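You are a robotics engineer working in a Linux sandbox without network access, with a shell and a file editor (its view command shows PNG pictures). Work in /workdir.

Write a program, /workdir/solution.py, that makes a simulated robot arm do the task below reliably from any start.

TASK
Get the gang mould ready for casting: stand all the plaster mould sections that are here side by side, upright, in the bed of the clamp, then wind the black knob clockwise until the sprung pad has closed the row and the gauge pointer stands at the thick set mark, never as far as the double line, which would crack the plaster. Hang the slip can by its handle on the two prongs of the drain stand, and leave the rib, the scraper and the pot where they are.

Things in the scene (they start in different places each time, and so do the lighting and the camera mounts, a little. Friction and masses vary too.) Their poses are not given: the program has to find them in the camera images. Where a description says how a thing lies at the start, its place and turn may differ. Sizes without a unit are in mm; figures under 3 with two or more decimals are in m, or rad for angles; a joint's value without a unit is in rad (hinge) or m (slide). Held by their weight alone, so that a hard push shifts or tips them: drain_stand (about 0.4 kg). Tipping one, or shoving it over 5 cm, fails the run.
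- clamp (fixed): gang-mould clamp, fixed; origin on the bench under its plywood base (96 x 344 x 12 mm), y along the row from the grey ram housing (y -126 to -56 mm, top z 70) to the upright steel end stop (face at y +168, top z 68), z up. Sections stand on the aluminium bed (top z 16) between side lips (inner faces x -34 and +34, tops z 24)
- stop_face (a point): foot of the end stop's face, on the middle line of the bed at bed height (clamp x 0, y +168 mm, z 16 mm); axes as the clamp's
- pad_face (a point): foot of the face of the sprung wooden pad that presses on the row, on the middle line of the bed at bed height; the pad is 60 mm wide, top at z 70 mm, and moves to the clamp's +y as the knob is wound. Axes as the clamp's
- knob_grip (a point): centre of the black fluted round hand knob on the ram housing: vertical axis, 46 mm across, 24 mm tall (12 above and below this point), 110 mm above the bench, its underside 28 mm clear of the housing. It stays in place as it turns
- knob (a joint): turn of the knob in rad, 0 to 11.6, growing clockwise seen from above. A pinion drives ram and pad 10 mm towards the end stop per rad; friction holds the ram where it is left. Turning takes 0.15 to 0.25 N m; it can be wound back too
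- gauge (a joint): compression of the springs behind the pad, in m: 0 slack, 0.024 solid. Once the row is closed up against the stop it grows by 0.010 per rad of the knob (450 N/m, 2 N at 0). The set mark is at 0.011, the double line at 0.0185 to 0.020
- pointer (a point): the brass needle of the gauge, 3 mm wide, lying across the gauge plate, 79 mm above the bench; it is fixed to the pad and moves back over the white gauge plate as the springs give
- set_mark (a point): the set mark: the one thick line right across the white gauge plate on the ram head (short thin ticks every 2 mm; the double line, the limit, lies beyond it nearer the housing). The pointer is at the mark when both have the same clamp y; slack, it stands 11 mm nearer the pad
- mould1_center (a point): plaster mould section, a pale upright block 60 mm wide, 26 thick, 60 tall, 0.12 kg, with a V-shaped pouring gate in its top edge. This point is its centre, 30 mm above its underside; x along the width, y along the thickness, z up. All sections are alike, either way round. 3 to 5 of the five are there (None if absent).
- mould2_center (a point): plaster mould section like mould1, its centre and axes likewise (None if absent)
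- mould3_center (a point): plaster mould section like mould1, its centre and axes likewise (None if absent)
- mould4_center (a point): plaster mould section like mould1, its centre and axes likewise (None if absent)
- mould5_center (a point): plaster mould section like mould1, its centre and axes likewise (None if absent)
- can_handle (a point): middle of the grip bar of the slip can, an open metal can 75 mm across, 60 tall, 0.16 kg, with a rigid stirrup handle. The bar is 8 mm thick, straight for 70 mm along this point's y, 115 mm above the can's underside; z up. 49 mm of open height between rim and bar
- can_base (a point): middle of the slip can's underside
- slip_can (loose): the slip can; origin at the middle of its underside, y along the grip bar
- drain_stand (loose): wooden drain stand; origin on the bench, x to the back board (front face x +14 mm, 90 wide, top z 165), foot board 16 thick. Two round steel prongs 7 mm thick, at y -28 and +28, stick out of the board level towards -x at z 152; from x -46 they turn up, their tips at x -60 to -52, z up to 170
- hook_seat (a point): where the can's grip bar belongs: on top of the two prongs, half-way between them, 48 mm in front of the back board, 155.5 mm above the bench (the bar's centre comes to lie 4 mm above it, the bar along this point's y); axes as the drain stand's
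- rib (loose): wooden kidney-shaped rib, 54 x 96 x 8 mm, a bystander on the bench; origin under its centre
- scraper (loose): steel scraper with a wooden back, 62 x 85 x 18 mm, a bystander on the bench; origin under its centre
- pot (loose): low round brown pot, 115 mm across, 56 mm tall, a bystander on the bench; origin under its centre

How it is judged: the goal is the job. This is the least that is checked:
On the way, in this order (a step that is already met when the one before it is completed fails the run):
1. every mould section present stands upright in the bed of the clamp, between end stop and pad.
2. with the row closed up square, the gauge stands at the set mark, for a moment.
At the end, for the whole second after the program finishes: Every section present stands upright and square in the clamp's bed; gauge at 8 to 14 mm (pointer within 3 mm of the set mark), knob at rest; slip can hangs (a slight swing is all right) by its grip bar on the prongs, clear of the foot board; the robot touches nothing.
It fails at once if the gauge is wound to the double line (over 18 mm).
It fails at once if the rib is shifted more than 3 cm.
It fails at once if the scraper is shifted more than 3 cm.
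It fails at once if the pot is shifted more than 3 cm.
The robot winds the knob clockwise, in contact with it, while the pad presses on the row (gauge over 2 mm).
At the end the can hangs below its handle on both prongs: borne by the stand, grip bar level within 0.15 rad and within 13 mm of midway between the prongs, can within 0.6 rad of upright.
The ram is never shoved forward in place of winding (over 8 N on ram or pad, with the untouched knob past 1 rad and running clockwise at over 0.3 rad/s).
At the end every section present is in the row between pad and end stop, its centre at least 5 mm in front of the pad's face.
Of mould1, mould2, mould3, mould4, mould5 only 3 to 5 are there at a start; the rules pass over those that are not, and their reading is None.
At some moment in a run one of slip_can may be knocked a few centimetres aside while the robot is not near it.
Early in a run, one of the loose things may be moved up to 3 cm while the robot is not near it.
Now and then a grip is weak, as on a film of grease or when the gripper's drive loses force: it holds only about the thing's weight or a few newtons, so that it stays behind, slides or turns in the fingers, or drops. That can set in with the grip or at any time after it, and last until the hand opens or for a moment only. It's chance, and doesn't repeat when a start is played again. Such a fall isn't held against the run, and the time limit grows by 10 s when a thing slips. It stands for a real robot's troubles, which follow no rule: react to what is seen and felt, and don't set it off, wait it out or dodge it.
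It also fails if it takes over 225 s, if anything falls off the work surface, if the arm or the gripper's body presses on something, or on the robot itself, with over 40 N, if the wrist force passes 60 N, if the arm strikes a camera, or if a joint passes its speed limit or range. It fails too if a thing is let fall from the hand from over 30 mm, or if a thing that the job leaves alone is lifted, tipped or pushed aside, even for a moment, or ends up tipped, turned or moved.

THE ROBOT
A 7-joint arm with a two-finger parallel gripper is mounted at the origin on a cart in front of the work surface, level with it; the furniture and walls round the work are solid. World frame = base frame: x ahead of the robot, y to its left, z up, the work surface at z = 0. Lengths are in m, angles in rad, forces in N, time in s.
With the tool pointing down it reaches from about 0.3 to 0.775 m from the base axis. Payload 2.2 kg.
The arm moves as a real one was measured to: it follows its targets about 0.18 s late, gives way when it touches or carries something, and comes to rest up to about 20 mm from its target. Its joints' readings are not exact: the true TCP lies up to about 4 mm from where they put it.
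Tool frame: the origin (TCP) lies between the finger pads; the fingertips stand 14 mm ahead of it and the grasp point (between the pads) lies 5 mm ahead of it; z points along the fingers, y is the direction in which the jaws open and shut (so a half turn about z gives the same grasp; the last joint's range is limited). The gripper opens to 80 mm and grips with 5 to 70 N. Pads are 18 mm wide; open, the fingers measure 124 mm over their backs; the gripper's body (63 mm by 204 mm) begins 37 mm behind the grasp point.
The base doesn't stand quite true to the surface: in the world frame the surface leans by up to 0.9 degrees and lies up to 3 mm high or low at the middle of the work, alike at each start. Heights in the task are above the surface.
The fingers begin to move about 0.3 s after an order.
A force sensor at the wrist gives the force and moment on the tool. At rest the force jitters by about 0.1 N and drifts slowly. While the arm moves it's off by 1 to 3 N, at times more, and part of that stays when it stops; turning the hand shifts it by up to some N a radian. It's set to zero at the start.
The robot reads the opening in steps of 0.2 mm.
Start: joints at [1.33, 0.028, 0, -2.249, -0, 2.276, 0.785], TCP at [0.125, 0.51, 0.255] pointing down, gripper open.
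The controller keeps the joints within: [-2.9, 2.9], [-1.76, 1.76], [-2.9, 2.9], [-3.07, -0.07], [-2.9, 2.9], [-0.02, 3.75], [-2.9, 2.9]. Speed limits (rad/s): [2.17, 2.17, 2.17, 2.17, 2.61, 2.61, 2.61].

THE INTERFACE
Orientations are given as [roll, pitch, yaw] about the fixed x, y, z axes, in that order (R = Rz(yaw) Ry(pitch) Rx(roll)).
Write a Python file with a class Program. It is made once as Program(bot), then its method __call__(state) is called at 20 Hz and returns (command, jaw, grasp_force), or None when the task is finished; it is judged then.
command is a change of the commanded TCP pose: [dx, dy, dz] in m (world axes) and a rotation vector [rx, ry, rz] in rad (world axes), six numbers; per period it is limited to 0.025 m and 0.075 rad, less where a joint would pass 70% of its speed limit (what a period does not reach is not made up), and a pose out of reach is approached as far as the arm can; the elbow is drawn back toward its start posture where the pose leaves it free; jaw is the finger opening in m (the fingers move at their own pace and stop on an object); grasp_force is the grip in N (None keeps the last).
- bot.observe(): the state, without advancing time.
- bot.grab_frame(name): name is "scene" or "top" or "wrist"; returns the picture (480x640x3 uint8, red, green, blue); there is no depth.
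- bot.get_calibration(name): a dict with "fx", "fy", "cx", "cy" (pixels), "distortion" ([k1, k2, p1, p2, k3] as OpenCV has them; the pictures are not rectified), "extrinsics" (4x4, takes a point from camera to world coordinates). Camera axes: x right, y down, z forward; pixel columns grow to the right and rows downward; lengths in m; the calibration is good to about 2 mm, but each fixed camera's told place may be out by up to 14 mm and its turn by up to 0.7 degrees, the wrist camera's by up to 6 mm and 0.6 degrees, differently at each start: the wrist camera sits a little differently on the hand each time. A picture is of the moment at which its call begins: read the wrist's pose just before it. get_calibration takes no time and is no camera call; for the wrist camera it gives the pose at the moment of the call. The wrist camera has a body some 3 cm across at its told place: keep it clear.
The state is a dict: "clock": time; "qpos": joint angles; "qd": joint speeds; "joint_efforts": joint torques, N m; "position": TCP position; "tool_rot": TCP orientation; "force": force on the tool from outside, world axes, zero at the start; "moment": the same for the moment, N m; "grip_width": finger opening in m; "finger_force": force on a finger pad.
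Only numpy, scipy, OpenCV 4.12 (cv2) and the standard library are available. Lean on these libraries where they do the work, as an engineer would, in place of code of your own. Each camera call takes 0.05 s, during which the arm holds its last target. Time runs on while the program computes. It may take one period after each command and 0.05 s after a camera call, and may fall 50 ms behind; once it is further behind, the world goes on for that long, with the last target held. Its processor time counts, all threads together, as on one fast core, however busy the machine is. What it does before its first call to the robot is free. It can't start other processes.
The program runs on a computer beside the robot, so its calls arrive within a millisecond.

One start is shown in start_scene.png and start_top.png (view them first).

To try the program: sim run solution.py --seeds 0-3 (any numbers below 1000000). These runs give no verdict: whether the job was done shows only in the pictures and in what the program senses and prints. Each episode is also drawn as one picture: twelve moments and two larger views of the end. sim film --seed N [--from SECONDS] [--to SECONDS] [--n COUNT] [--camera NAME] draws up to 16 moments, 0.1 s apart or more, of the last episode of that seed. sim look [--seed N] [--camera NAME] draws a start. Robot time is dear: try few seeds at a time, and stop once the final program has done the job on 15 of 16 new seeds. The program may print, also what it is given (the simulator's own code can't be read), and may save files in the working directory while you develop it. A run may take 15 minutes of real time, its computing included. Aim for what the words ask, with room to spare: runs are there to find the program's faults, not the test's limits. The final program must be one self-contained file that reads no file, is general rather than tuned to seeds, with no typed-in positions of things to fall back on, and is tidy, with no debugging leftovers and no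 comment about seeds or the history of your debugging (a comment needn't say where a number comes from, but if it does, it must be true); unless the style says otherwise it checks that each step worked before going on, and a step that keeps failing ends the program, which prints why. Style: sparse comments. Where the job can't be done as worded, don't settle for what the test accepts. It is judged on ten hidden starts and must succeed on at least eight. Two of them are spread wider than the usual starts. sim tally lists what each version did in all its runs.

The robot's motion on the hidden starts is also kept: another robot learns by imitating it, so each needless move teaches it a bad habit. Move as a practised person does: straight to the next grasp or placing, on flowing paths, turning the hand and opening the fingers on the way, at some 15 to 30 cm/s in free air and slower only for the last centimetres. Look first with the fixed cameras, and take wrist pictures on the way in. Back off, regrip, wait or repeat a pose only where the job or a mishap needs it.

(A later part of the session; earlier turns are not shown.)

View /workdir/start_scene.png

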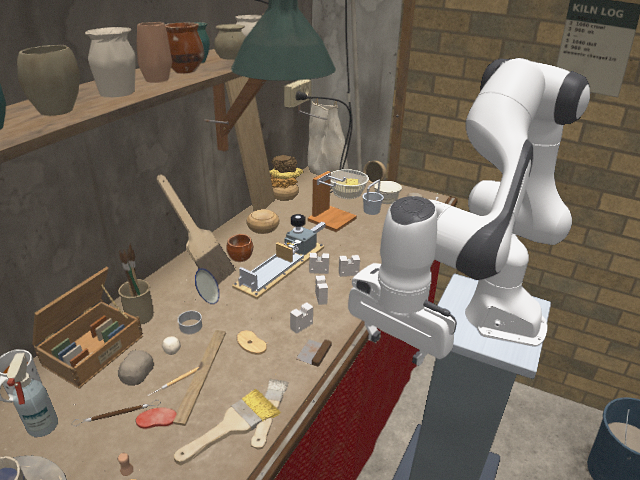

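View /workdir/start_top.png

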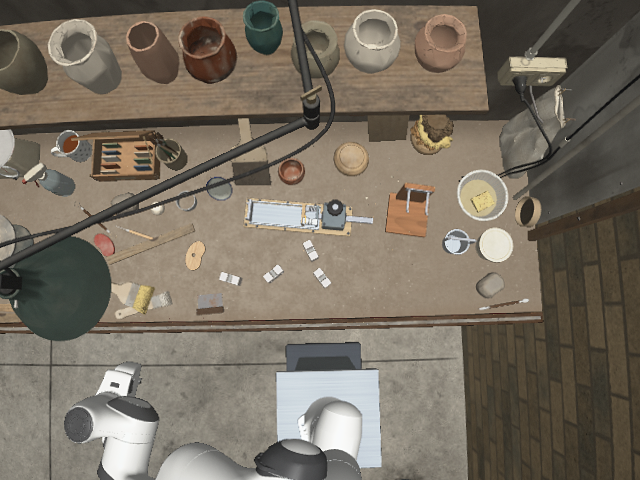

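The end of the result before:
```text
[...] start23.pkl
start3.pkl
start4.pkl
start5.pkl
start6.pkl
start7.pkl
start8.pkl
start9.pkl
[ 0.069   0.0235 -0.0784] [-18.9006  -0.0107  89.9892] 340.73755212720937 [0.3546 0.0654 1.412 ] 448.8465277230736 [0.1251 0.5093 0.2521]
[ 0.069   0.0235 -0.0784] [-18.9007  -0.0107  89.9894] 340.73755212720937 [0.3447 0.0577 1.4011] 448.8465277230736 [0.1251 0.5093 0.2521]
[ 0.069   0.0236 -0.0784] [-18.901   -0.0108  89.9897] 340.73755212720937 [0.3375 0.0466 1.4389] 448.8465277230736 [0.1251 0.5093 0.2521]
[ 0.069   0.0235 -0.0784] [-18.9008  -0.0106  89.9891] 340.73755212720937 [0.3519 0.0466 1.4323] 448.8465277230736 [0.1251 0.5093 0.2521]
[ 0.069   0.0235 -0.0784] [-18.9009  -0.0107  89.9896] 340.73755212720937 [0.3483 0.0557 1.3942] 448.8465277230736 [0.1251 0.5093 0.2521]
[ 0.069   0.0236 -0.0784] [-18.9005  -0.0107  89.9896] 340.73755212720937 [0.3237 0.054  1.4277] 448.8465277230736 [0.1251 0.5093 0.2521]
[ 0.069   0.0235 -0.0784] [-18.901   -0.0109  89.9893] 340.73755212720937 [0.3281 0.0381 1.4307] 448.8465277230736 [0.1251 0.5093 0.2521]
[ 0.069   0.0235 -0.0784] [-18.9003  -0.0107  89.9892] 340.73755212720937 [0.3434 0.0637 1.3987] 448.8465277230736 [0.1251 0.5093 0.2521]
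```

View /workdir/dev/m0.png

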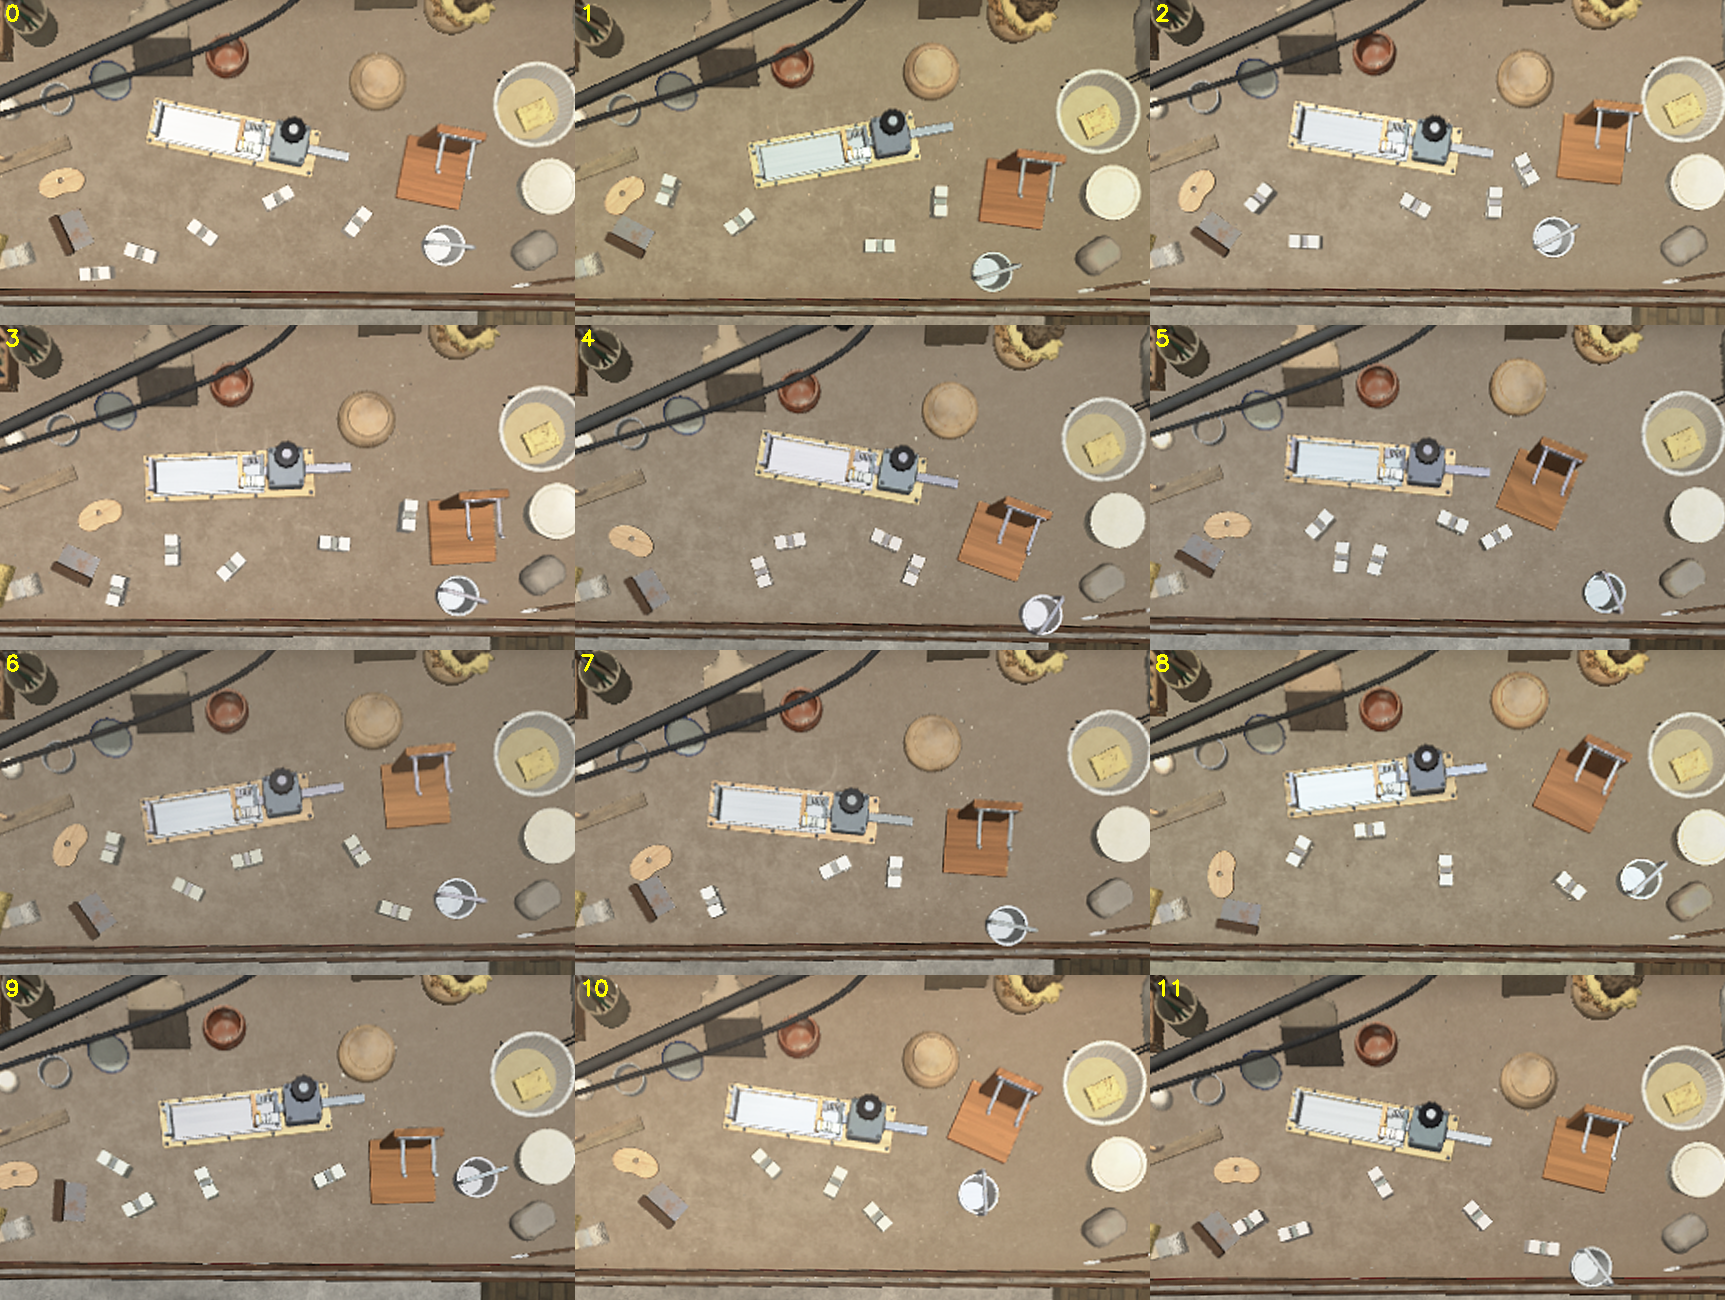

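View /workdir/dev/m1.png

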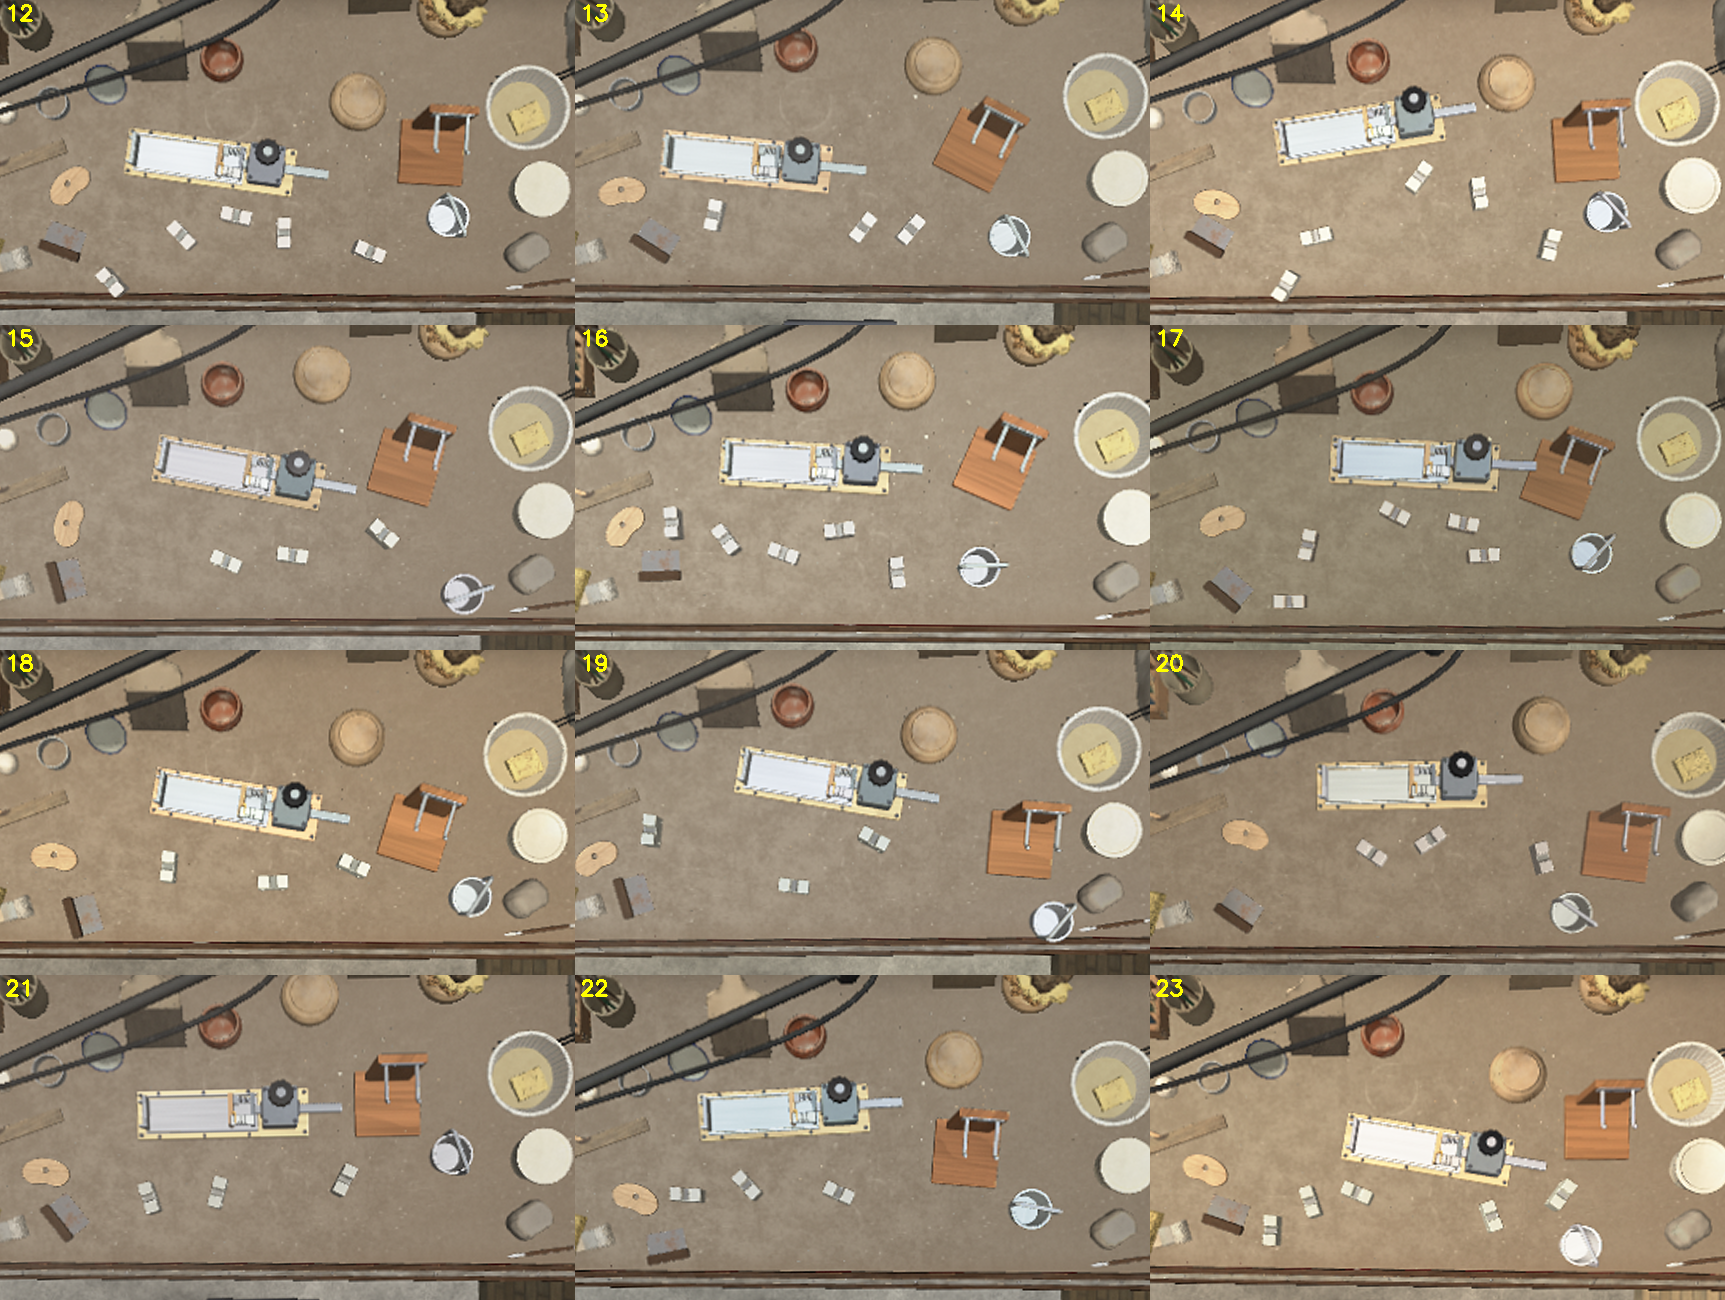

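```bash
cd /workdir; cat > dev/probe1.py <<'E'
import numpy as np, cv2, pickle, time, os
from scipy.spatial.transform import Rotation as R
class Program:
    def __init__(s,bot):
        s.bot=bot; s.g=s.run(); s.log=[]; s.pics=[]
    def __call__(s,st):
        s.st=st
        try: c=next(s.g)
        except StopIteration:
            pickle.dump((s.log,s.pics),open('/workdir/data/p1.pkl','wb')); return None
        s.log.append((st,s.c.copy()))
        return c,0.08,None
    def go(s,t,T,w=1.0):
        a=s.c.copy();t=np.array(t);n=int(T*20)
        for i in range(1,n+1):
            u=i/n;u=u**3*(10-15*u+6*u*u)
            c=a+(t-a)*u;d=c-s.c;s.c=c
            yield np.r_[d[:3],0,0,d[3]]
        for i in range(int(w*20)): yield np.zeros(6)
        st=s.bot.observe()
        s.pics.append((st,s.bot.get_calibration('wrist'),s.bot.grab_frame('wrist')))
    def run(s):
        s.c=np.array([.125,.51,.255,1.33])
        yield from s.go([.436,.146,.2,1.0],2.5)
        yield from s.go([.436,.146,.11,1.0],1)
        yield from s.go([.646,.14,.22,1.4],1.5)
        yield from s.go([.646,.14,.11,1.4],1)
        yield from s.go([.63,.03,.16,1.4],1.5)
        yield from s.go([.63,.03,.16,3.0],2)
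        yield from s.go([.62,-.03,.16,0],3)
        yield from s.go([.55,-.30,.3,0],2)
        yield from s.go([.41,-.336,.22,0],2)
        yield from s.go([.5,-.32,.25,0],1)
E
time sim run dev/probe1.py --seeds 0; cat > dev/a1.py <<'E'
import pickle,numpy as np,cv2
np.set_printoptions(precision=4,suppress=True,linewidth=200)
log,pics=pickle.load(open('data/p1.pkl','rb'))
for i,(st,c) in enumerate(log):
    if i%4==0: print(round(st['clock'],2),c,(st['position']-c[:3])*1000,st['tool_rot'],st['force'].round(1),st['moment'].round(2))
ims=[p[2][...,::-1] for p in pics]
for i,m in enumerate(ims): cv2.imwrite(f'dev/w{i}.png',cv2.resize(m,None,fx=2,fy=2,interpolation=cv2.INTER_CUBIC))
ims+=[ims[0]*0]*2
cv2.imwrite('dev/m.png',np.vstack([np.hstack(ims[i:i+3]) for i in (0,3,6,9)]))
E
python3 dev/a1.py
```

View /workdir/dev/m.png

```text
seed 0: ran (29.3 s)
  peaks (forces smoothed over 0.04 s; joint_speed as a share of its limit): {'wrist_N': 1.1, 'joint_speed': 0.53}
seed 0 drawn, picture: /workdir/pics/film_25_0.png
1 run
0.0 [0.125 0.51  0.255 1.33 ] [ 0.046  -0.6419 -2.938 ] [-3.1416  0.0051  1.33  ] [0. 0. 0.] [-0. -0. -0.]
0.2 [0.1277 0.5069 0.2545 1.3272] [-2.5897  2.4477 -2.4696] [-3.1416  0.0051  1.33  ] [-0.  -0.  -0.1] [-0.01 -0.02 -0.  ]
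0.4 [0.1386 0.4941 0.2526 1.3156] [-12.6866  14.4964  -1.1098] [3.1415 0.0064 1.3281] [-0.5  0.1  0.5] [0.03 0.03 0.01]
0.6 [0.1606 0.4684 0.2487 1.2923] [-25.9699  33.3073  -2.3357] [3.1411 0.0148 1.3088] [-0.9  0.5 -0.3] [ 0.06  0.05 -0.  ]
0.8 [0.1934 0.43   0.2429 1.2574] [-36.632   51.8621  -3.3356] [-3.1415  0.0205  1.2792] [-0.7  0.9 -0.7] [0.08 0.02 0.  ]
1.0 [0.2346 0.3817 0.2356 1.2137] [-43.4882  64.4657  -1.1089] [-3.138   0.0222  1.2429] [ 0.3  0.7 -0.8] [ 0.08  0.   -0.01]
1.2 [0.2805 0.328  0.2275 1.165 ] [-46.1838  69.5702   1.0988] [-3.1385  0.0223  1.1992] [ 1.5  1.1 -0.5] [ 0.03 -0.04 -0.  ]
1.4 [0.3264 0.2743 0.2194 1.1163] [-45.4261  67.2138   1.9027] [-3.1387  0.0213  1.1508] [ 1.   1.3 -0.6] [ 0.01 -0.05 -0.01]
1.6 [0.3676 0.226  0.2121 1.0726] [-41.5839  58.7738   1.6854] [-3.1369  0.0183  1.1019] [1.7 0.5 0. ] [-0.02 -0.1  -0.02]
1.8 [0.4004 0.1876 0.2063 1.0377] [-36.5224  45.5558   3.8157] [-3.1327  0.009   1.0576] [ 1.4 -0.4 -0.3] [-0.07 -0.11 -0.01]
2.0 [0.4224 0.1619 0.2024 1.0144] [-31.1508  28.4915   3.7844] [-3.1341 -0.0001  1.0245] [ 1.8 -1.1 -0.1] [-0.1  -0.07 -0.02]
2.2 [0.4333 0.1491 0.2005 1.0028] [-22.436   12.4673   0.7895] [3.1414 0.0031 1.0046] [ 1.2 -1.2  0. ] [-0.09 -0.07 -0.01]
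2.4 [0.436 0.146 0.2   1.   ] [-12.2639   1.4989  -1.6557] [3.1385 0.0072 0.9924] [ 2.  -0.8 -0.8] [-0.06 -0.08 -0.  ]
2.6 [0.436 0.146 0.2   1.   ] [-7.439  -2.9101 -3.0099] [3.1377 0.0099 0.9877] [ 2.1 -0.9 -0.2] [-0.04 -0.08 -0.02]
2.8 [0.436 0.146 0.2   1.   ] [-7.2954 -1.9893 -3.0411] [3.1371 0.0103 0.9882] [ 2.  -0.6 -0.3] [-0.01 -0.06 -0.  ]
3.0 [0.436 0.146 0.2   1.   ] [-7.3417 -1.6311 -2.7943] [3.1365 0.0101 0.9881] [ 1.9 -0.8 -0.2] [-0.01 -0.05 -0.  ]
3.2 [0.436 0.146 0.2   1.   ] [-7.2504 -1.8023 -2.6764] [3.1362 0.01   0.9879] [ 2.  -0.8 -0.2] [-0.02 -0.06 -0.02]
3.4 [0.436 0.146 0.2   1.   ] [-7.2464 -1.844  -2.6873] [3.136  0.0103 0.9878] [ 2.  -0.7 -0.2] [-0.02 -0.04 -0.01]
3.65 [0.436  0.146  0.1976 1.    ] [-7.2522 -1.8503 -0.3178] [3.1358 0.0106 0.9878] [ 2.  -0.6 -0.3] [-0.01 -0.05 -0.01]
3.85 [0.436  0.146  0.1788 1.    ] [-6.9765 -1.6725 17.4093] [3.1359 0.0099 0.9877] [ 2.  -0.8  0.3] [-0.02 -0.03 -0.01]
4.05 [0.436  0.146  0.1466 1.    ] [-4.2577 -0.6292 38.4437] [3.1346 0.0053 0.9876] [ 1.9 -0.5  0.9] [-0.01 -0.05 -0.  ]
4.25 [0.436  0.146  0.1193 1.    ] [-2.4614  0.2615 36.3776] [3.1344 0.0045 0.9881] [ 2.2 -1.3  0.7] [-0.02 -0.07 -0.  ]
4.45 [0.436  0.146  0.1101 1.    ] [-3.0542  0.0134 12.7334] [3.1353 0.0112 0.9891] [ 2.4 -0.3 -1.3] [-0.01 -0.06 -0.02]
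4.65 [0.436 0.146 0.11  1.   ] [-4.6685 -0.8636 -3.9025] [3.1365 0.018  0.9897] [ 1.8 -0.7 -0.9] [-0.02 -0.04 -0.01]
4.85 [0.436 0.146 0.11  1.   ] [-4.6994 -0.9348 -4.978 ] [3.1378 0.017  0.9888] [ 1.7 -0.7 -0.3] [-0.02 -0.04 -0.01]
5.05 [0.436 0.146 0.11  1.   ] [-4.7049 -0.8623 -5.0923] [3.1392 0.0158 0.9881] [ 1.7 -0.6 -0.1] [-0.   -0.04 -0.01]
5.25 [0.436 0.146 0.11  1.   ] [-4.7752 -0.6601 -5.1985] [3.1406 0.0147 0.9877] [ 1.6 -0.9 -0. ] [-0.   -0.04 -0.  ]
5.45 [0.436 0.146 0.11  1.   ] [-4.8338 -0.4955 -5.2927] [-3.1413  0.0136  0.9873] [ 1.7 -0.7  0. ] [-0.02 -0.04 -0.01]
5.7 [0.4378 0.1459 0.1109 1.0034] [-6.6831 -0.299  -6.3296] [-3.1399  0.0125  0.9867] [ 1.7 -0.7 -0.1] [-0.02 -0.05  0.  ]
5.9 [0.4542 0.1455 0.1195 1.0347] [-22.261    0.3624 -14.4667] [-3.1399  0.0105  0.9875] [ 1.4 -1.2 -0.1] [-0.03  0.01 -0.01]
6.1 [0.4909 0.1444 0.1388 1.1046] [-46.4413   1.7769 -25.9263] [ 3.1338 -0.0043  1.013 ] [ 1.2  0.1 -0.5] [-0.01  0.06 -0.01]
6.3 [0.541 0.143 0.165 1.2  ] [-66.0194   1.6869 -31.4206] [ 3.1316 -0.0103  1.0746] [-0.3 -1.2 -0.2] [-0.02  0.07 -0.01]
6.5 [0.5911 0.1416 0.1912 1.2954] [-69.5269   0.7597 -29.1848] [ 3.1294 -0.0126  1.1629] [-0.7 -0.7 -0.4] [-0.06  0.05  0.01]
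6.7 [0.6278 0.1405 0.2105 1.3653] [-56.4787  -0.0891 -21.4249] [ 3.1278 -0.012   1.2556] [ 2.2 -0.1  1.2] [-0.05 -0.    0.01]
6.9 [0.6442 0.1401 0.2191 1.3966] [-32.7492  -0.2417 -11.477 ] [ 3.1285 -0.0108  1.328 ] [ 0.1 -0.   2.1] [-0.04 -0.01  0.01]
7.1 [0.646 0.14  0.22  1.4  ] [-11.9928   0.3882  -5.2553] [ 3.1302 -0.0105  1.3652] [0.3 0.5 0.8] [-0.03 -0.    0.01]
7.3 [0.646 0.14  0.22  1.4  ] [-5.4669  1.626  -5.6452] [ 3.1314 -0.01    1.3747] [-0.1  0.1 -0.2] [-0.05  0.02  0.  ]
7.5 [0.646 0.14  0.22  1.4  ] [-4.9622  2.4466 -6.1036] [ 3.1319 -0.0094  1.3773] [-0.2 -0.  -0. ] [-0.05  0.05  0.02]
7.7 [0.646 0.14  0.22  1.4  ] [-4.8215  2.4382 -5.8959] [ 3.1318 -0.0095  1.3783] [-0.1  0.1 -0.1] [-0.04  0.05  0.  ]
7.9 [0.646 0.14  0.22  1.4  ] [-4.7788  2.2961 -5.9052] [ 3.1319 -0.0096  1.3789] [-0.1  0.3 -0.1] [-0.03  0.04 -0.  ]
8.1 [0.646  0.14   0.2199 1.4   ] [-4.7805  2.2939 -5.8055] [ 3.132  -0.0097  1.3797] [0.1 0.3 0. ] [-0.04  0.04 -0.  ]
8.35 [0.646  0.14   0.2086 1.4   ] [-4.7865  2.2822  5.3821] [ 3.1322 -0.0098  1.3804] [-0.1  0.   0.3] [-0.04  0.03  0.01]
8.55 [0.646  0.14   0.1752 1.4   ] [-5.808   2.0012 32.9979] [ 3.1403 -0.0066  1.3806] [-0.3  0.1  0.9] [-0.02  0.04  0.  ]
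8.75 [0.646  0.14   0.1359 1.4   ] [-4.4981  1.9356 46.7465] [-3.1359 -0.0024  1.3802] [0.6 0.5 1.1] [-0.02  0.01 -0.01]
8.95 [0.646  0.14   0.1129 1.4   ] [-2.8614  1.9076 26.9818] [-3.1347  0.001   1.3801] [-1.7 -0.8 -0.8] [-0.04  0.02 -0.  ]
9.15 [0.646 0.14  0.11  1.4  ] [-3.8132  1.589  -2.2371] [-3.1316  0.0042  1.3805] [ 0.   0.3 -0.8] [-0.03  0.02  0.  ]
9.35 [0.646 0.14  0.11  1.4  ] [-4.1852  1.6135 -8.3865] [-3.1309  0.0043  1.3808] [-0.1  0.2  0.5] [-0.01  0.01  0.01]
9.55 [0.646 0.14  0.11  1.4  ] [-4.0099  1.6789 -8.3193] [-3.1317  0.0037  1.3811] [-0.3  0.2  0.2] [-0.02  0.01  0.01]
9.75 [0.646 0.14  0.11  1.4  ] [-3.9936  1.6473 -8.3276] [-3.1316  0.0036  1.3816] [-0.4  0.   0.2] [-0.02  0.02 -0.01]
9.95 [0.646 0.14  0.11  1.4  ] [-3.9936  1.6347 -8.3395] [-3.1316  0.0035  1.3821] [-0.3  0.1  0.4] [-0.02  0.01 -0.01]
10.15 [0.646 0.14  0.11  1.4  ] [-3.9904  1.6664 -8.3677] [-3.1315  0.0034  1.3825] [-0.4  0.1  0.3] [-0.03  0.02  0.  ]
10.4 [0.6454 0.1361 0.1118 1.4   ] [ -3.4143   5.4554 -10.134 ] [-3.1315  0.0034  1.3828] [-0.4  0.2  0.3] [-0.02  0.01  0.01]
10.6 [0.6434 0.1221 0.1182 1.4   ] [ -0.7541  17.1647 -16.2059] [-3.1322  0.0038  1.3803] [-0.2  0.4  0.1] [ 0.02  0.02 -0.  ]
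10.8 [0.64   0.0986 0.1288 1.4   ] [  6.3081  30.0701 -22.3757] [-3.1384  0.0013  1.3779] [-0.9  0.1  0.1] [0.03 0.02 0.  ]
11.0 [0.636  0.0714 0.1412 1.4   ] [ 12.1877  34.8923 -25.2493] [ 3.138  -0.002   1.3777] [ 0.   0.4 -0.6] [ 0.01  0.02 -0.  ]
11.2 [0.6326 0.0479 0.1518 1.4   ] [ 13.7748  30.3061 -23.2866] [ 3.1317 -0.005   1.3778] [-1.1  0.9 -0.6] [-0.04  0.04  0.01]
11.4 [0.6306 0.0339 0.1582 1.4   ] [ 11.9645  19.3691 -17.604 ] [ 3.13   -0.0055  1.378 ] [-0.2 -0.4 -0.2] [-0.06  0.04 -0.  ]
11.6 [0.63 0.03 0.16 1.4 ] [  9.124    7.7859 -11.3853] [ 3.1299 -0.0053  1.3782] [-0.6 -0.1  0.4] [-0.07  0.06  0.  ]
11.8 [0.63 0.03 0.16 1.4 ] [ 7.2856  3.5205 -8.9893] [ 3.1303 -0.0054  1.3784] [-0.1  0.1  0.1] [-0.06  0.04 -0.01]
12.0 [0.63 0.03 0.16 1.4 ] [ 6.5604  3.4708 -9.4836] [ 3.1317 -0.0051  1.3783] [ 0.1  0.1 -0.2] [-0.04  0.03 -0.  ]
12.2 [0.63 0.03 0.16 1.4 ] [ 6.4335  3.4608 -9.6103] [ 3.1319 -0.005   1.3783] [ 0.1  0.3 -0.1] [-0.01  0.03 -0.01]
12.4 [0.63 0.03 0.16 1.4 ] [ 6.4347  3.4617 -9.6063] [ 3.1319 -0.005   1.3783] [-0.1  0.3 -0. ] [-0.04  0.04 -0.01]
12.6 [0.63 0.03 0.16 1.4 ] [ 6.4326  3.4571 -9.6119] [ 3.1319 -0.005   1.3783] [0.1 0.2 0. ] [-0.05  0.03 -0.  ]
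12.85 [0.63  0.03  0.16  1.406] [ 6.4349  3.459  -9.6084] [ 3.1319 -0.005   1.3783] [-0.   0.3 -0. ] [-0.03  0.05 -0.  ]
13.05 [0.63   0.03   0.16   1.4648] [ 6.4345  3.448  -9.6089] [ 3.1319 -0.0049  1.3836] [0.  0.1 0.1] [-0.02  0.04 -0.01]
13.25 [0.63   0.03   0.16   1.6106] [ 6.4097  3.4968 -9.6625] [ 3.1317 -0.0038  1.435 ] [-0.7  0.3 -0.1] [-0.03  0.07 -0.02]
13.45 [0.63   0.03   0.16   1.8403] [ 6.3774  3.3785 -9.7572] [ 3.1315 -0.003   1.566 ] [-1.7  1.   0.7] [-0.02  0.09 -0.02]
13.65 [0.63   0.03   0.16   2.1251] [ 6.3029  3.0209 -9.7777] [ 3.131  -0.0021  1.7793] [-3.1 -0.1 -0.4] [-0.06  0.11 -0.  ]
13.85 [0.63   0.03   0.16   2.4216] [ 6.0478  2.7599 -9.6176] [ 3.1304 -0.0008  2.0515] [-4.7 -0.3  0.6] [-0.07  0.15  0.  ]
14.05 [0.63   0.03   0.16   2.6837] [ 5.5864  2.6253 -9.212 ] [3.1302 0.0008 2.3426] [-5.8 -1.   0.1] [-0.1   0.19 -0.  ]
14.25 [0.63   0.03   0.16   2.8737] [ 5.0938  2.5942 -8.7202] [3.1303 0.0026 2.6078] [-6.1 -3.  -0.2] [-0.17  0.22 -0.01]
14.45 [0.63   0.03   0.16   2.9743] [ 4.7235  2.7207 -8.3742] [3.1307 0.0041 2.8088] [-6.9 -4.  -0.4] [-0.22  0.22 -0.01]
14.65 [0.63   0.03   0.16   2.9998] [ 4.5735  3.0041 -8.3184] [3.1312 0.0051 2.9254] [-7.  -4.9 -0.2] [-0.21  0.23 -0.03]
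14.85 [0.63 0.03 0.16 3.  ] [ 4.5318  3.0212 -8.3555] [3.1314 0.0055 2.9678] [-7.1 -5.  -0.2] [-0.24  0.23 -0.04]
15.05 [0.63 0.03 0.16 3.  ] [ 4.5201  3.021  -8.3667] [3.1315 0.0055 2.977 ] [-7.  -5.2  0. ] [-0.25  0.21 -0.05]
15.25 [0.63 0.03 0.16 3.  ] [ 4.4943  2.2811 -8.5774] [3.1336 0.0057 2.98  ] [-7.  -5.1  0. ] [-0.25  0.22 -0.04]
15.45 [0.63 0.03 0.16 3.  ] [ 4.3933  1.6942 -9.0365] [3.1386 0.006  2.9823] [-7.  -5.1 -0. ] [-0.24  0.23 -0.05]
15.65 [0.63 0.03 0.16 3.  ] [ 4.2813  1.3934 -9.4733] [-3.1396  0.0063  2.9845] [-6.7 -5.4 -0.2] [-0.24  0.21 -0.05]
15.9 [0.63   0.0299 0.16   2.9965] [ 4.1721  1.0548 -9.9137] [-3.1359  0.0063  2.9861] [-6.9 -5.  -0.2] [-0.21  0.23 -0.04]
16.1 [0.6299 0.0292 0.16   2.9603] [  4.1946   1.5833 -10.1985] [-3.1357  0.0057  2.9833] [-6.8 -4.8 -0. ] [-0.2   0.23 -0.03]
16.3 [0.6295 0.0272 0.16   2.8622] [  4.4003   2.4612 -10.5778] [-3.139   0.0038  2.9705] [-7.  -5.1 -0.1] [-0.21  0.23 -0.03]
16.5 [0.629  0.0238 0.16   2.6895] [  5.0281   2.9832 -10.6317] [-3.141   0.0028  2.896 ] [-6.7 -4.4  0. ] [-0.2   0.22 -0.02]
16.7 [0.6281 0.0189 0.16   2.4425] [  5.9625   4.9253 -10.4861] [-3.1405  0.0031  2.7384] [-7.4 -3.  -0.1] [-0.16  0.23 -0.02]
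16.9 [0.6271 0.0127 0.16   2.1328] [  6.8149   6.7485 -10.3783] [-3.1399  0.0036  2.5059] [-5.1 -2.3  0. ] [-0.13  0.18 -0.01]
17.1 [0.6259 0.0056 0.16   1.7794] [  7.0912   7.7806 -10.2584] [-3.1391  0.0048  2.2209] [-4.4 -1.1  0.5] [-0.09  0.16 -0.01]
17.3 [ 0.6247 -0.0019  0.16    1.4063] [ 7.1761  8.1147 -9.9793] [-3.1394  0.0066  1.9232] [-4.3  0.2 -0. ] [-0.03  0.12 -0.  ]
17.5 [ 0.6235 -0.0092  0.16    1.0399] [ 7.1373  7.6486 -9.7155] [-3.1407  0.0083  1.6235] [-1.7  0.6 -0.3] [-0.03  0.07  0.01]
17.7 [ 0.6224 -0.0159  0.16    0.7055] [ 7.0008  6.6249 -9.5048] [3.14   0.0096 1.3235] [-1.   0.3  0. ] [0.01 0.03 0.  ]
17.9 [ 0.6214 -0.0215  0.16    0.4252] [ 6.7433  5.1942 -9.2884] [3.1366 0.0098 1.0237] [ 1.9  0.3 -0.5] [-0.02 -0.05 -0.02]
18.1 [ 0.6207 -0.0257  0.16    0.2146] [ 6.3598  3.5475 -8.9642] [3.133  0.009  0.7434] [ 2.3 -1.8  0. ] [-0.05 -0.08 -0.03]
18.3 [ 0.6203 -0.0284  0.16    0.0798] [ 5.9632  1.7081 -8.8135] [3.1304 0.0074 0.5223] [ 4.6 -2.7  0.2] [-0.09 -0.11 -0.05]
18.5 [ 0.6201 -0.0297  0.16    0.0153] [ 5.6232 -0.1098 -8.9284] [3.1287 0.0066 0.3741] [ 4.  -3.5  0. ] [-0.1  -0.13 -0.04]
18.7 [ 0.62   -0.03    0.16    0.0001] [ 5.3753 -0.2509 -9.1473] [3.1281 0.0062 0.2953] [ 4.5 -3.7 -0.2] [-0.11 -0.13 -0.06]
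18.9 [ 0.62 -0.03  0.16  0.  ] [ 5.1834 -0.4642 -9.1716] [3.1284 0.0059 0.2668] [ 4.7 -3.9 -0.2] [-0.12 -0.15 -0.06]
19.1 [ 0.62 -0.03  0.16  0.  ] [ 5.119  -0.2577 -9.3322] [3.1343 0.0043 0.2589] [ 4.8 -4.  -0.1] [-0.12 -0.15 -0.04]
19.3 [ 0.62 -0.03  0.16  0.  ] [ 5.1026  0.1976 -9.4569] [-3.1416  0.0022  0.255 ] [ 4.4 -3.8 -0.1] [-0.13 -0.14 -0.04]
19.5 [ 0.62 -0.03  0.16  0.  ] [ 5.0645  0.4387 -9.4328] [-3.1392  0.0019  0.254 ] [ 4.6 -3.9 -0.2] [-0.14 -0.14 -0.04]
19.7 [ 0.62 -0.03  0.16  0.  ] [ 5.0229  0.5975 -9.3731] [-3.1385  0.0022  0.2538] [ 4.7 -3.8 -0.2] [-0.13 -0.14 -0.04]
19.95 [ 0.6197 -0.031   0.1605  0.    ] [ 5.2396  1.646  -9.8427] [-3.1377  0.0025  0.2537] [ 4.6 -3.9  0. ] [-0.14 -0.15 -0.05]
20.15 [ 0.6172 -0.0409  0.1657  0.    ] [  7.7613  10.9212 -14.667 ] [-3.1376  0.0024  0.2541] [ 4.8 -3.7  0.1] [-0.1  -0.16 -0.04]
20.35 [ 0.6108 -0.0655  0.1784  0.    ] [ 13.3207  27.7846 -24.1758] [-3.1405 -0.0002  0.2483] [ 4.3 -3.5 -0.4] [-0.08 -0.13 -0.04]
20.55 [ 0.6007 -0.1043  0.1985  0.    ] [ 20.2248  44.1584 -33.8719] [ 3.1352 -0.0071  0.2269] [ 4.7 -3.6 -0.5] [-0.08 -0.16 -0.04]
20.75 [ 0.5883 -0.1524  0.2234  0.    ] [ 24.2904  54.9869 -39.4783] [ 3.1366 -0.0085  0.2204] [ 3.6 -3.6 -1.1] [-0.08 -0.12 -0.04]
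20.95 [ 0.5753 -0.2024  0.2494  0.    ] [ 23.9223  56.3347 -39.6401] [ 3.1388 -0.0097  0.2189] [ 4.2 -4.8  0.4] [-0.13 -0.15 -0.04]
21.15 [ 0.5638 -0.2466  0.2723  0.    ] [ 16.7837  50.3365 -36.7855] [ 3.1405 -0.0114  0.2179] [ 4.9 -4.   0.6] [-0.17 -0.09 -0.04]
21.35 [ 0.5555 -0.2787  0.289   0.    ] [ 10.0953  38.1877 -29.2807] [-3.1415 -0.0136  0.2174] [ 4.5 -4.8  1. ] [-0.19 -0.08 -0.05]
21.55 [ 0.5511 -0.2957  0.2978  0.    ] [  5.276   22.1742 -20.1672] [-3.1414 -0.0151  0.2172] [ 3.8 -4.   0.4] [-0.22 -0.11 -0.06]
21.75 [ 0.55 -0.3   0.3   0.  ] [  1.2486   8.1161 -11.964 ] [ 3.1411 -0.0157  0.217 ] [ 4.7 -3.5  0.4] [-0.17 -0.11 -0.06]
21.95 [ 0.55 -0.3   0.3   0.  ] [-0.2661  2.5347 -8.3548] [ 3.1396 -0.015   0.2169] [ 4.5 -4.2  0.4] [-0.16 -0.09 -0.05]
22.15 [ 0.55 -0.3   0.3   0.  ] [ 0.3141  3.5028 -8.5134] [ 3.1396 -0.0143  0.2215] [ 4.5 -3.9 -0.1] [-0.12 -0.11 -0.06]
22.35 [ 0.55 -0.3   0.3   0.  ] [ 0.4464  3.8235 -8.8628] [ 3.1401 -0.0138  0.2244] [ 4.5 -3.7  0.1] [-0.13 -0.11 -0.05]
22.55 [ 0.55 -0.3   0.3   0.  ] [ 0.3353  3.4984 -9.0395] [ 3.1405 -0.0138  0.226 ] [ 4.5 -3.9 -0. ] [-0.15 -0.1  -0.07]
22.75 [ 0.55 -0.3   0.3   0.  ] [ 0.3799  3.3834 -9.129 ] [ 3.1408 -0.0139  0.2278] [ 4.7 -3.9  0. ] [-0.15 -0.12 -0.06]
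23.0 [ 0.5495 -0.3001  0.2997  0.    ] [ 0.9713  3.4472 -8.9226] [ 3.1412 -0.014   0.2298] [ 4.6 -3.9  0.2] [-0.14 -0.11 -0.06]
23.2 [ 0.5443 -0.3015  0.2968  0.    ] [ 5.9786  4.5233 -6.1208] [ 3.1413 -0.0138  0.2309] [ 4.3 -3.7  0.1] [-0.12 -0.1  -0.05]
23.4 [ 0.5316 -0.3047  0.2895  0.    ] [17.2532  5.2895  0.9188] [ 3.1408 -0.0126  0.2286] [ 4.8 -3.7  0.5] [-0.13 -0.14 -0.04]
23.6 [ 0.5115 -0.3099  0.278   0.    ] [28.883   5.4511  5.993 ] [-3.1349 -0.0005  0.2202] [ 5.6 -4.1  0.2] [-0.14 -0.16 -0.05]
23.8 [ 0.4866 -0.3163  0.2637  0.    ] [36.5047  4.9319  7.767 ] [-3.1295  0.0065  0.2174] [ 5.6 -3.5 -0.2] [-0.15 -0.17 -0.06]
24.0 [ 0.4606 -0.323   0.2489  0.    ] [38.5981  4.2579  8.4295] [-3.1282  0.0069  0.2169] [ 4.4 -4.4  0.1] [-0.16 -0.16 -0.06]
24.2 [ 0.4377 -0.3289  0.2358  0.    ] [35.2108  3.7327  6.8253] [-3.1271  0.0063  0.2171] [ 4.6 -4.1  0.1] [-0.16 -0.14 -0.05]
24.4 [ 0.421  -0.3332  0.2263  0.    ] [27.5765  2.9296  2.7758] [-3.1262  0.0058  0.2174] [ 4.2 -4.1 -0.1] [-0.17 -0.13 -0.04]
24.6 [ 0.4122 -0.3354  0.2213  0.    ] [17.7784  1.7005 -2.346 ] [-3.1256  0.0054  0.2175] [ 4.3 -4.   0.5] [-0.15 -0.12 -0.04]
24.8 [ 0.41  -0.336  0.22   0.   ] [ 9.1455  0.5992 -6.6046] [-3.1254  0.0051  0.2174] [ 4.  -3.8  0. ] [-0.16 -0.11 -0.05]
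25.0 [ 0.41  -0.336  0.22   0.   ] [ 5.2465  0.1555 -8.0287] [-3.1257  0.0051  0.2171] [ 4.4 -4.3 -0.1] [-0.16 -0.13 -0.06]
25.2 [ 0.41  -0.336  0.22   0.   ] [ 4.7831  0.0886 -7.7526] [-3.1262  0.0049  0.2173] [ 4.7 -4.2 -0.1] [-0.15 -0.14 -0.05]
25.4 [ 0.41  -0.336  0.22   0.   ] [ 4.8398  0.1466 -7.7095] [-3.1261  0.0047  0.218 ] [ 4.7 -4.2 -0.1] [-0.15 -0.15 -0.05]
25.6 [ 0.41  -0.336  0.22   0.   ] [ 4.8059  0.1196 -7.7606] [-3.1259  0.0046  0.2186] [ 4.7 -4.2 -0.1] [-0.16 -0.13 -0.04]
25.8 [ 0.41  -0.336  0.22   0.   ] [ 4.7926  0.1061 -7.7894] [-3.1257  0.0044  0.2191] [ 4.6 -4.2  0. ] [-0.15 -0.14 -0.05]
26.05 [ 0.4124 -0.3356  0.2208  0.    ] [ 2.3974 -0.3241 -8.5766] [-3.1255  0.0041  0.2196] [ 4.7 -4.2  0.1] [-0.17 -0.14 -0.04]
26.25 [ 0.4312 -0.3322  0.2271  0.    ] [-15.53    -2.6839 -14.6463] [-3.1254  0.0034  0.222 ] [ 4.3 -4.7  0.1] [-0.2  -0.11 -0.06]
26.45 [ 0.4634 -0.3265  0.2378  0.    ] [-37.9643  -3.2527 -20.8347] [-3.1325 -0.0052  0.2402] [ 4.2 -4.5 -0.6] [-0.15 -0.05 -0.05]
26.65 [ 0.4907 -0.3217  0.2469  0.    ] [-39.8916  -1.3273 -14.5221] [ 3.1387 -0.0199  0.2512] [ 4.1 -3.3  0.6] [-0.12 -0.06 -0.05]
26.85 [ 0.4999 -0.32    0.25    0.    ] [-19.9501   4.1165  -6.0491] [ 3.1385 -0.024   0.254 ] [ 3.7 -3.8  0.2] [-0.11 -0.15 -0.04]
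27.05 [ 0.5  -0.32  0.25  0.  ] [-5.2712  5.3257 -4.449 ] [ 3.1407 -0.0232  0.2548] [ 5.  -3.9  0.3] [-0.13 -0.15 -0.05]
27.25 [ 0.5  -0.32  0.25  0.  ] [-3.1696  4.1009 -5.9407] [-3.1411 -0.0217  0.2547] [ 4.9 -3.6 -0.1] [-0.11 -0.12 -0.05]
27.45 [ 0.5  -0.32  0.25  0.  ] [-3.062   4.0178 -5.8359] [-3.141  -0.0214  0.2547] [ 4.6 -3.9  0.2] [-0.14 -0.09 -0.06]
27.65 [ 0.5  -0.32  0.25  0.  ] [-3.024   3.9755 -5.742 ] [-3.1412 -0.0214  0.2547] [ 4.7 -3.6  0.2] [-0.14 -0.1  -0.05]
27.85 [ 0.5  -0.32  0.25  0.  ] [-3.0365  3.9571 -5.7448] [-3.1412 -0.0213  0.2547] [ 4.4 -3.7  0.2] [-0.12 -0.1  -0.06]

real	0m22.574s
user	0m0.026s
sys	0m0.004s
```

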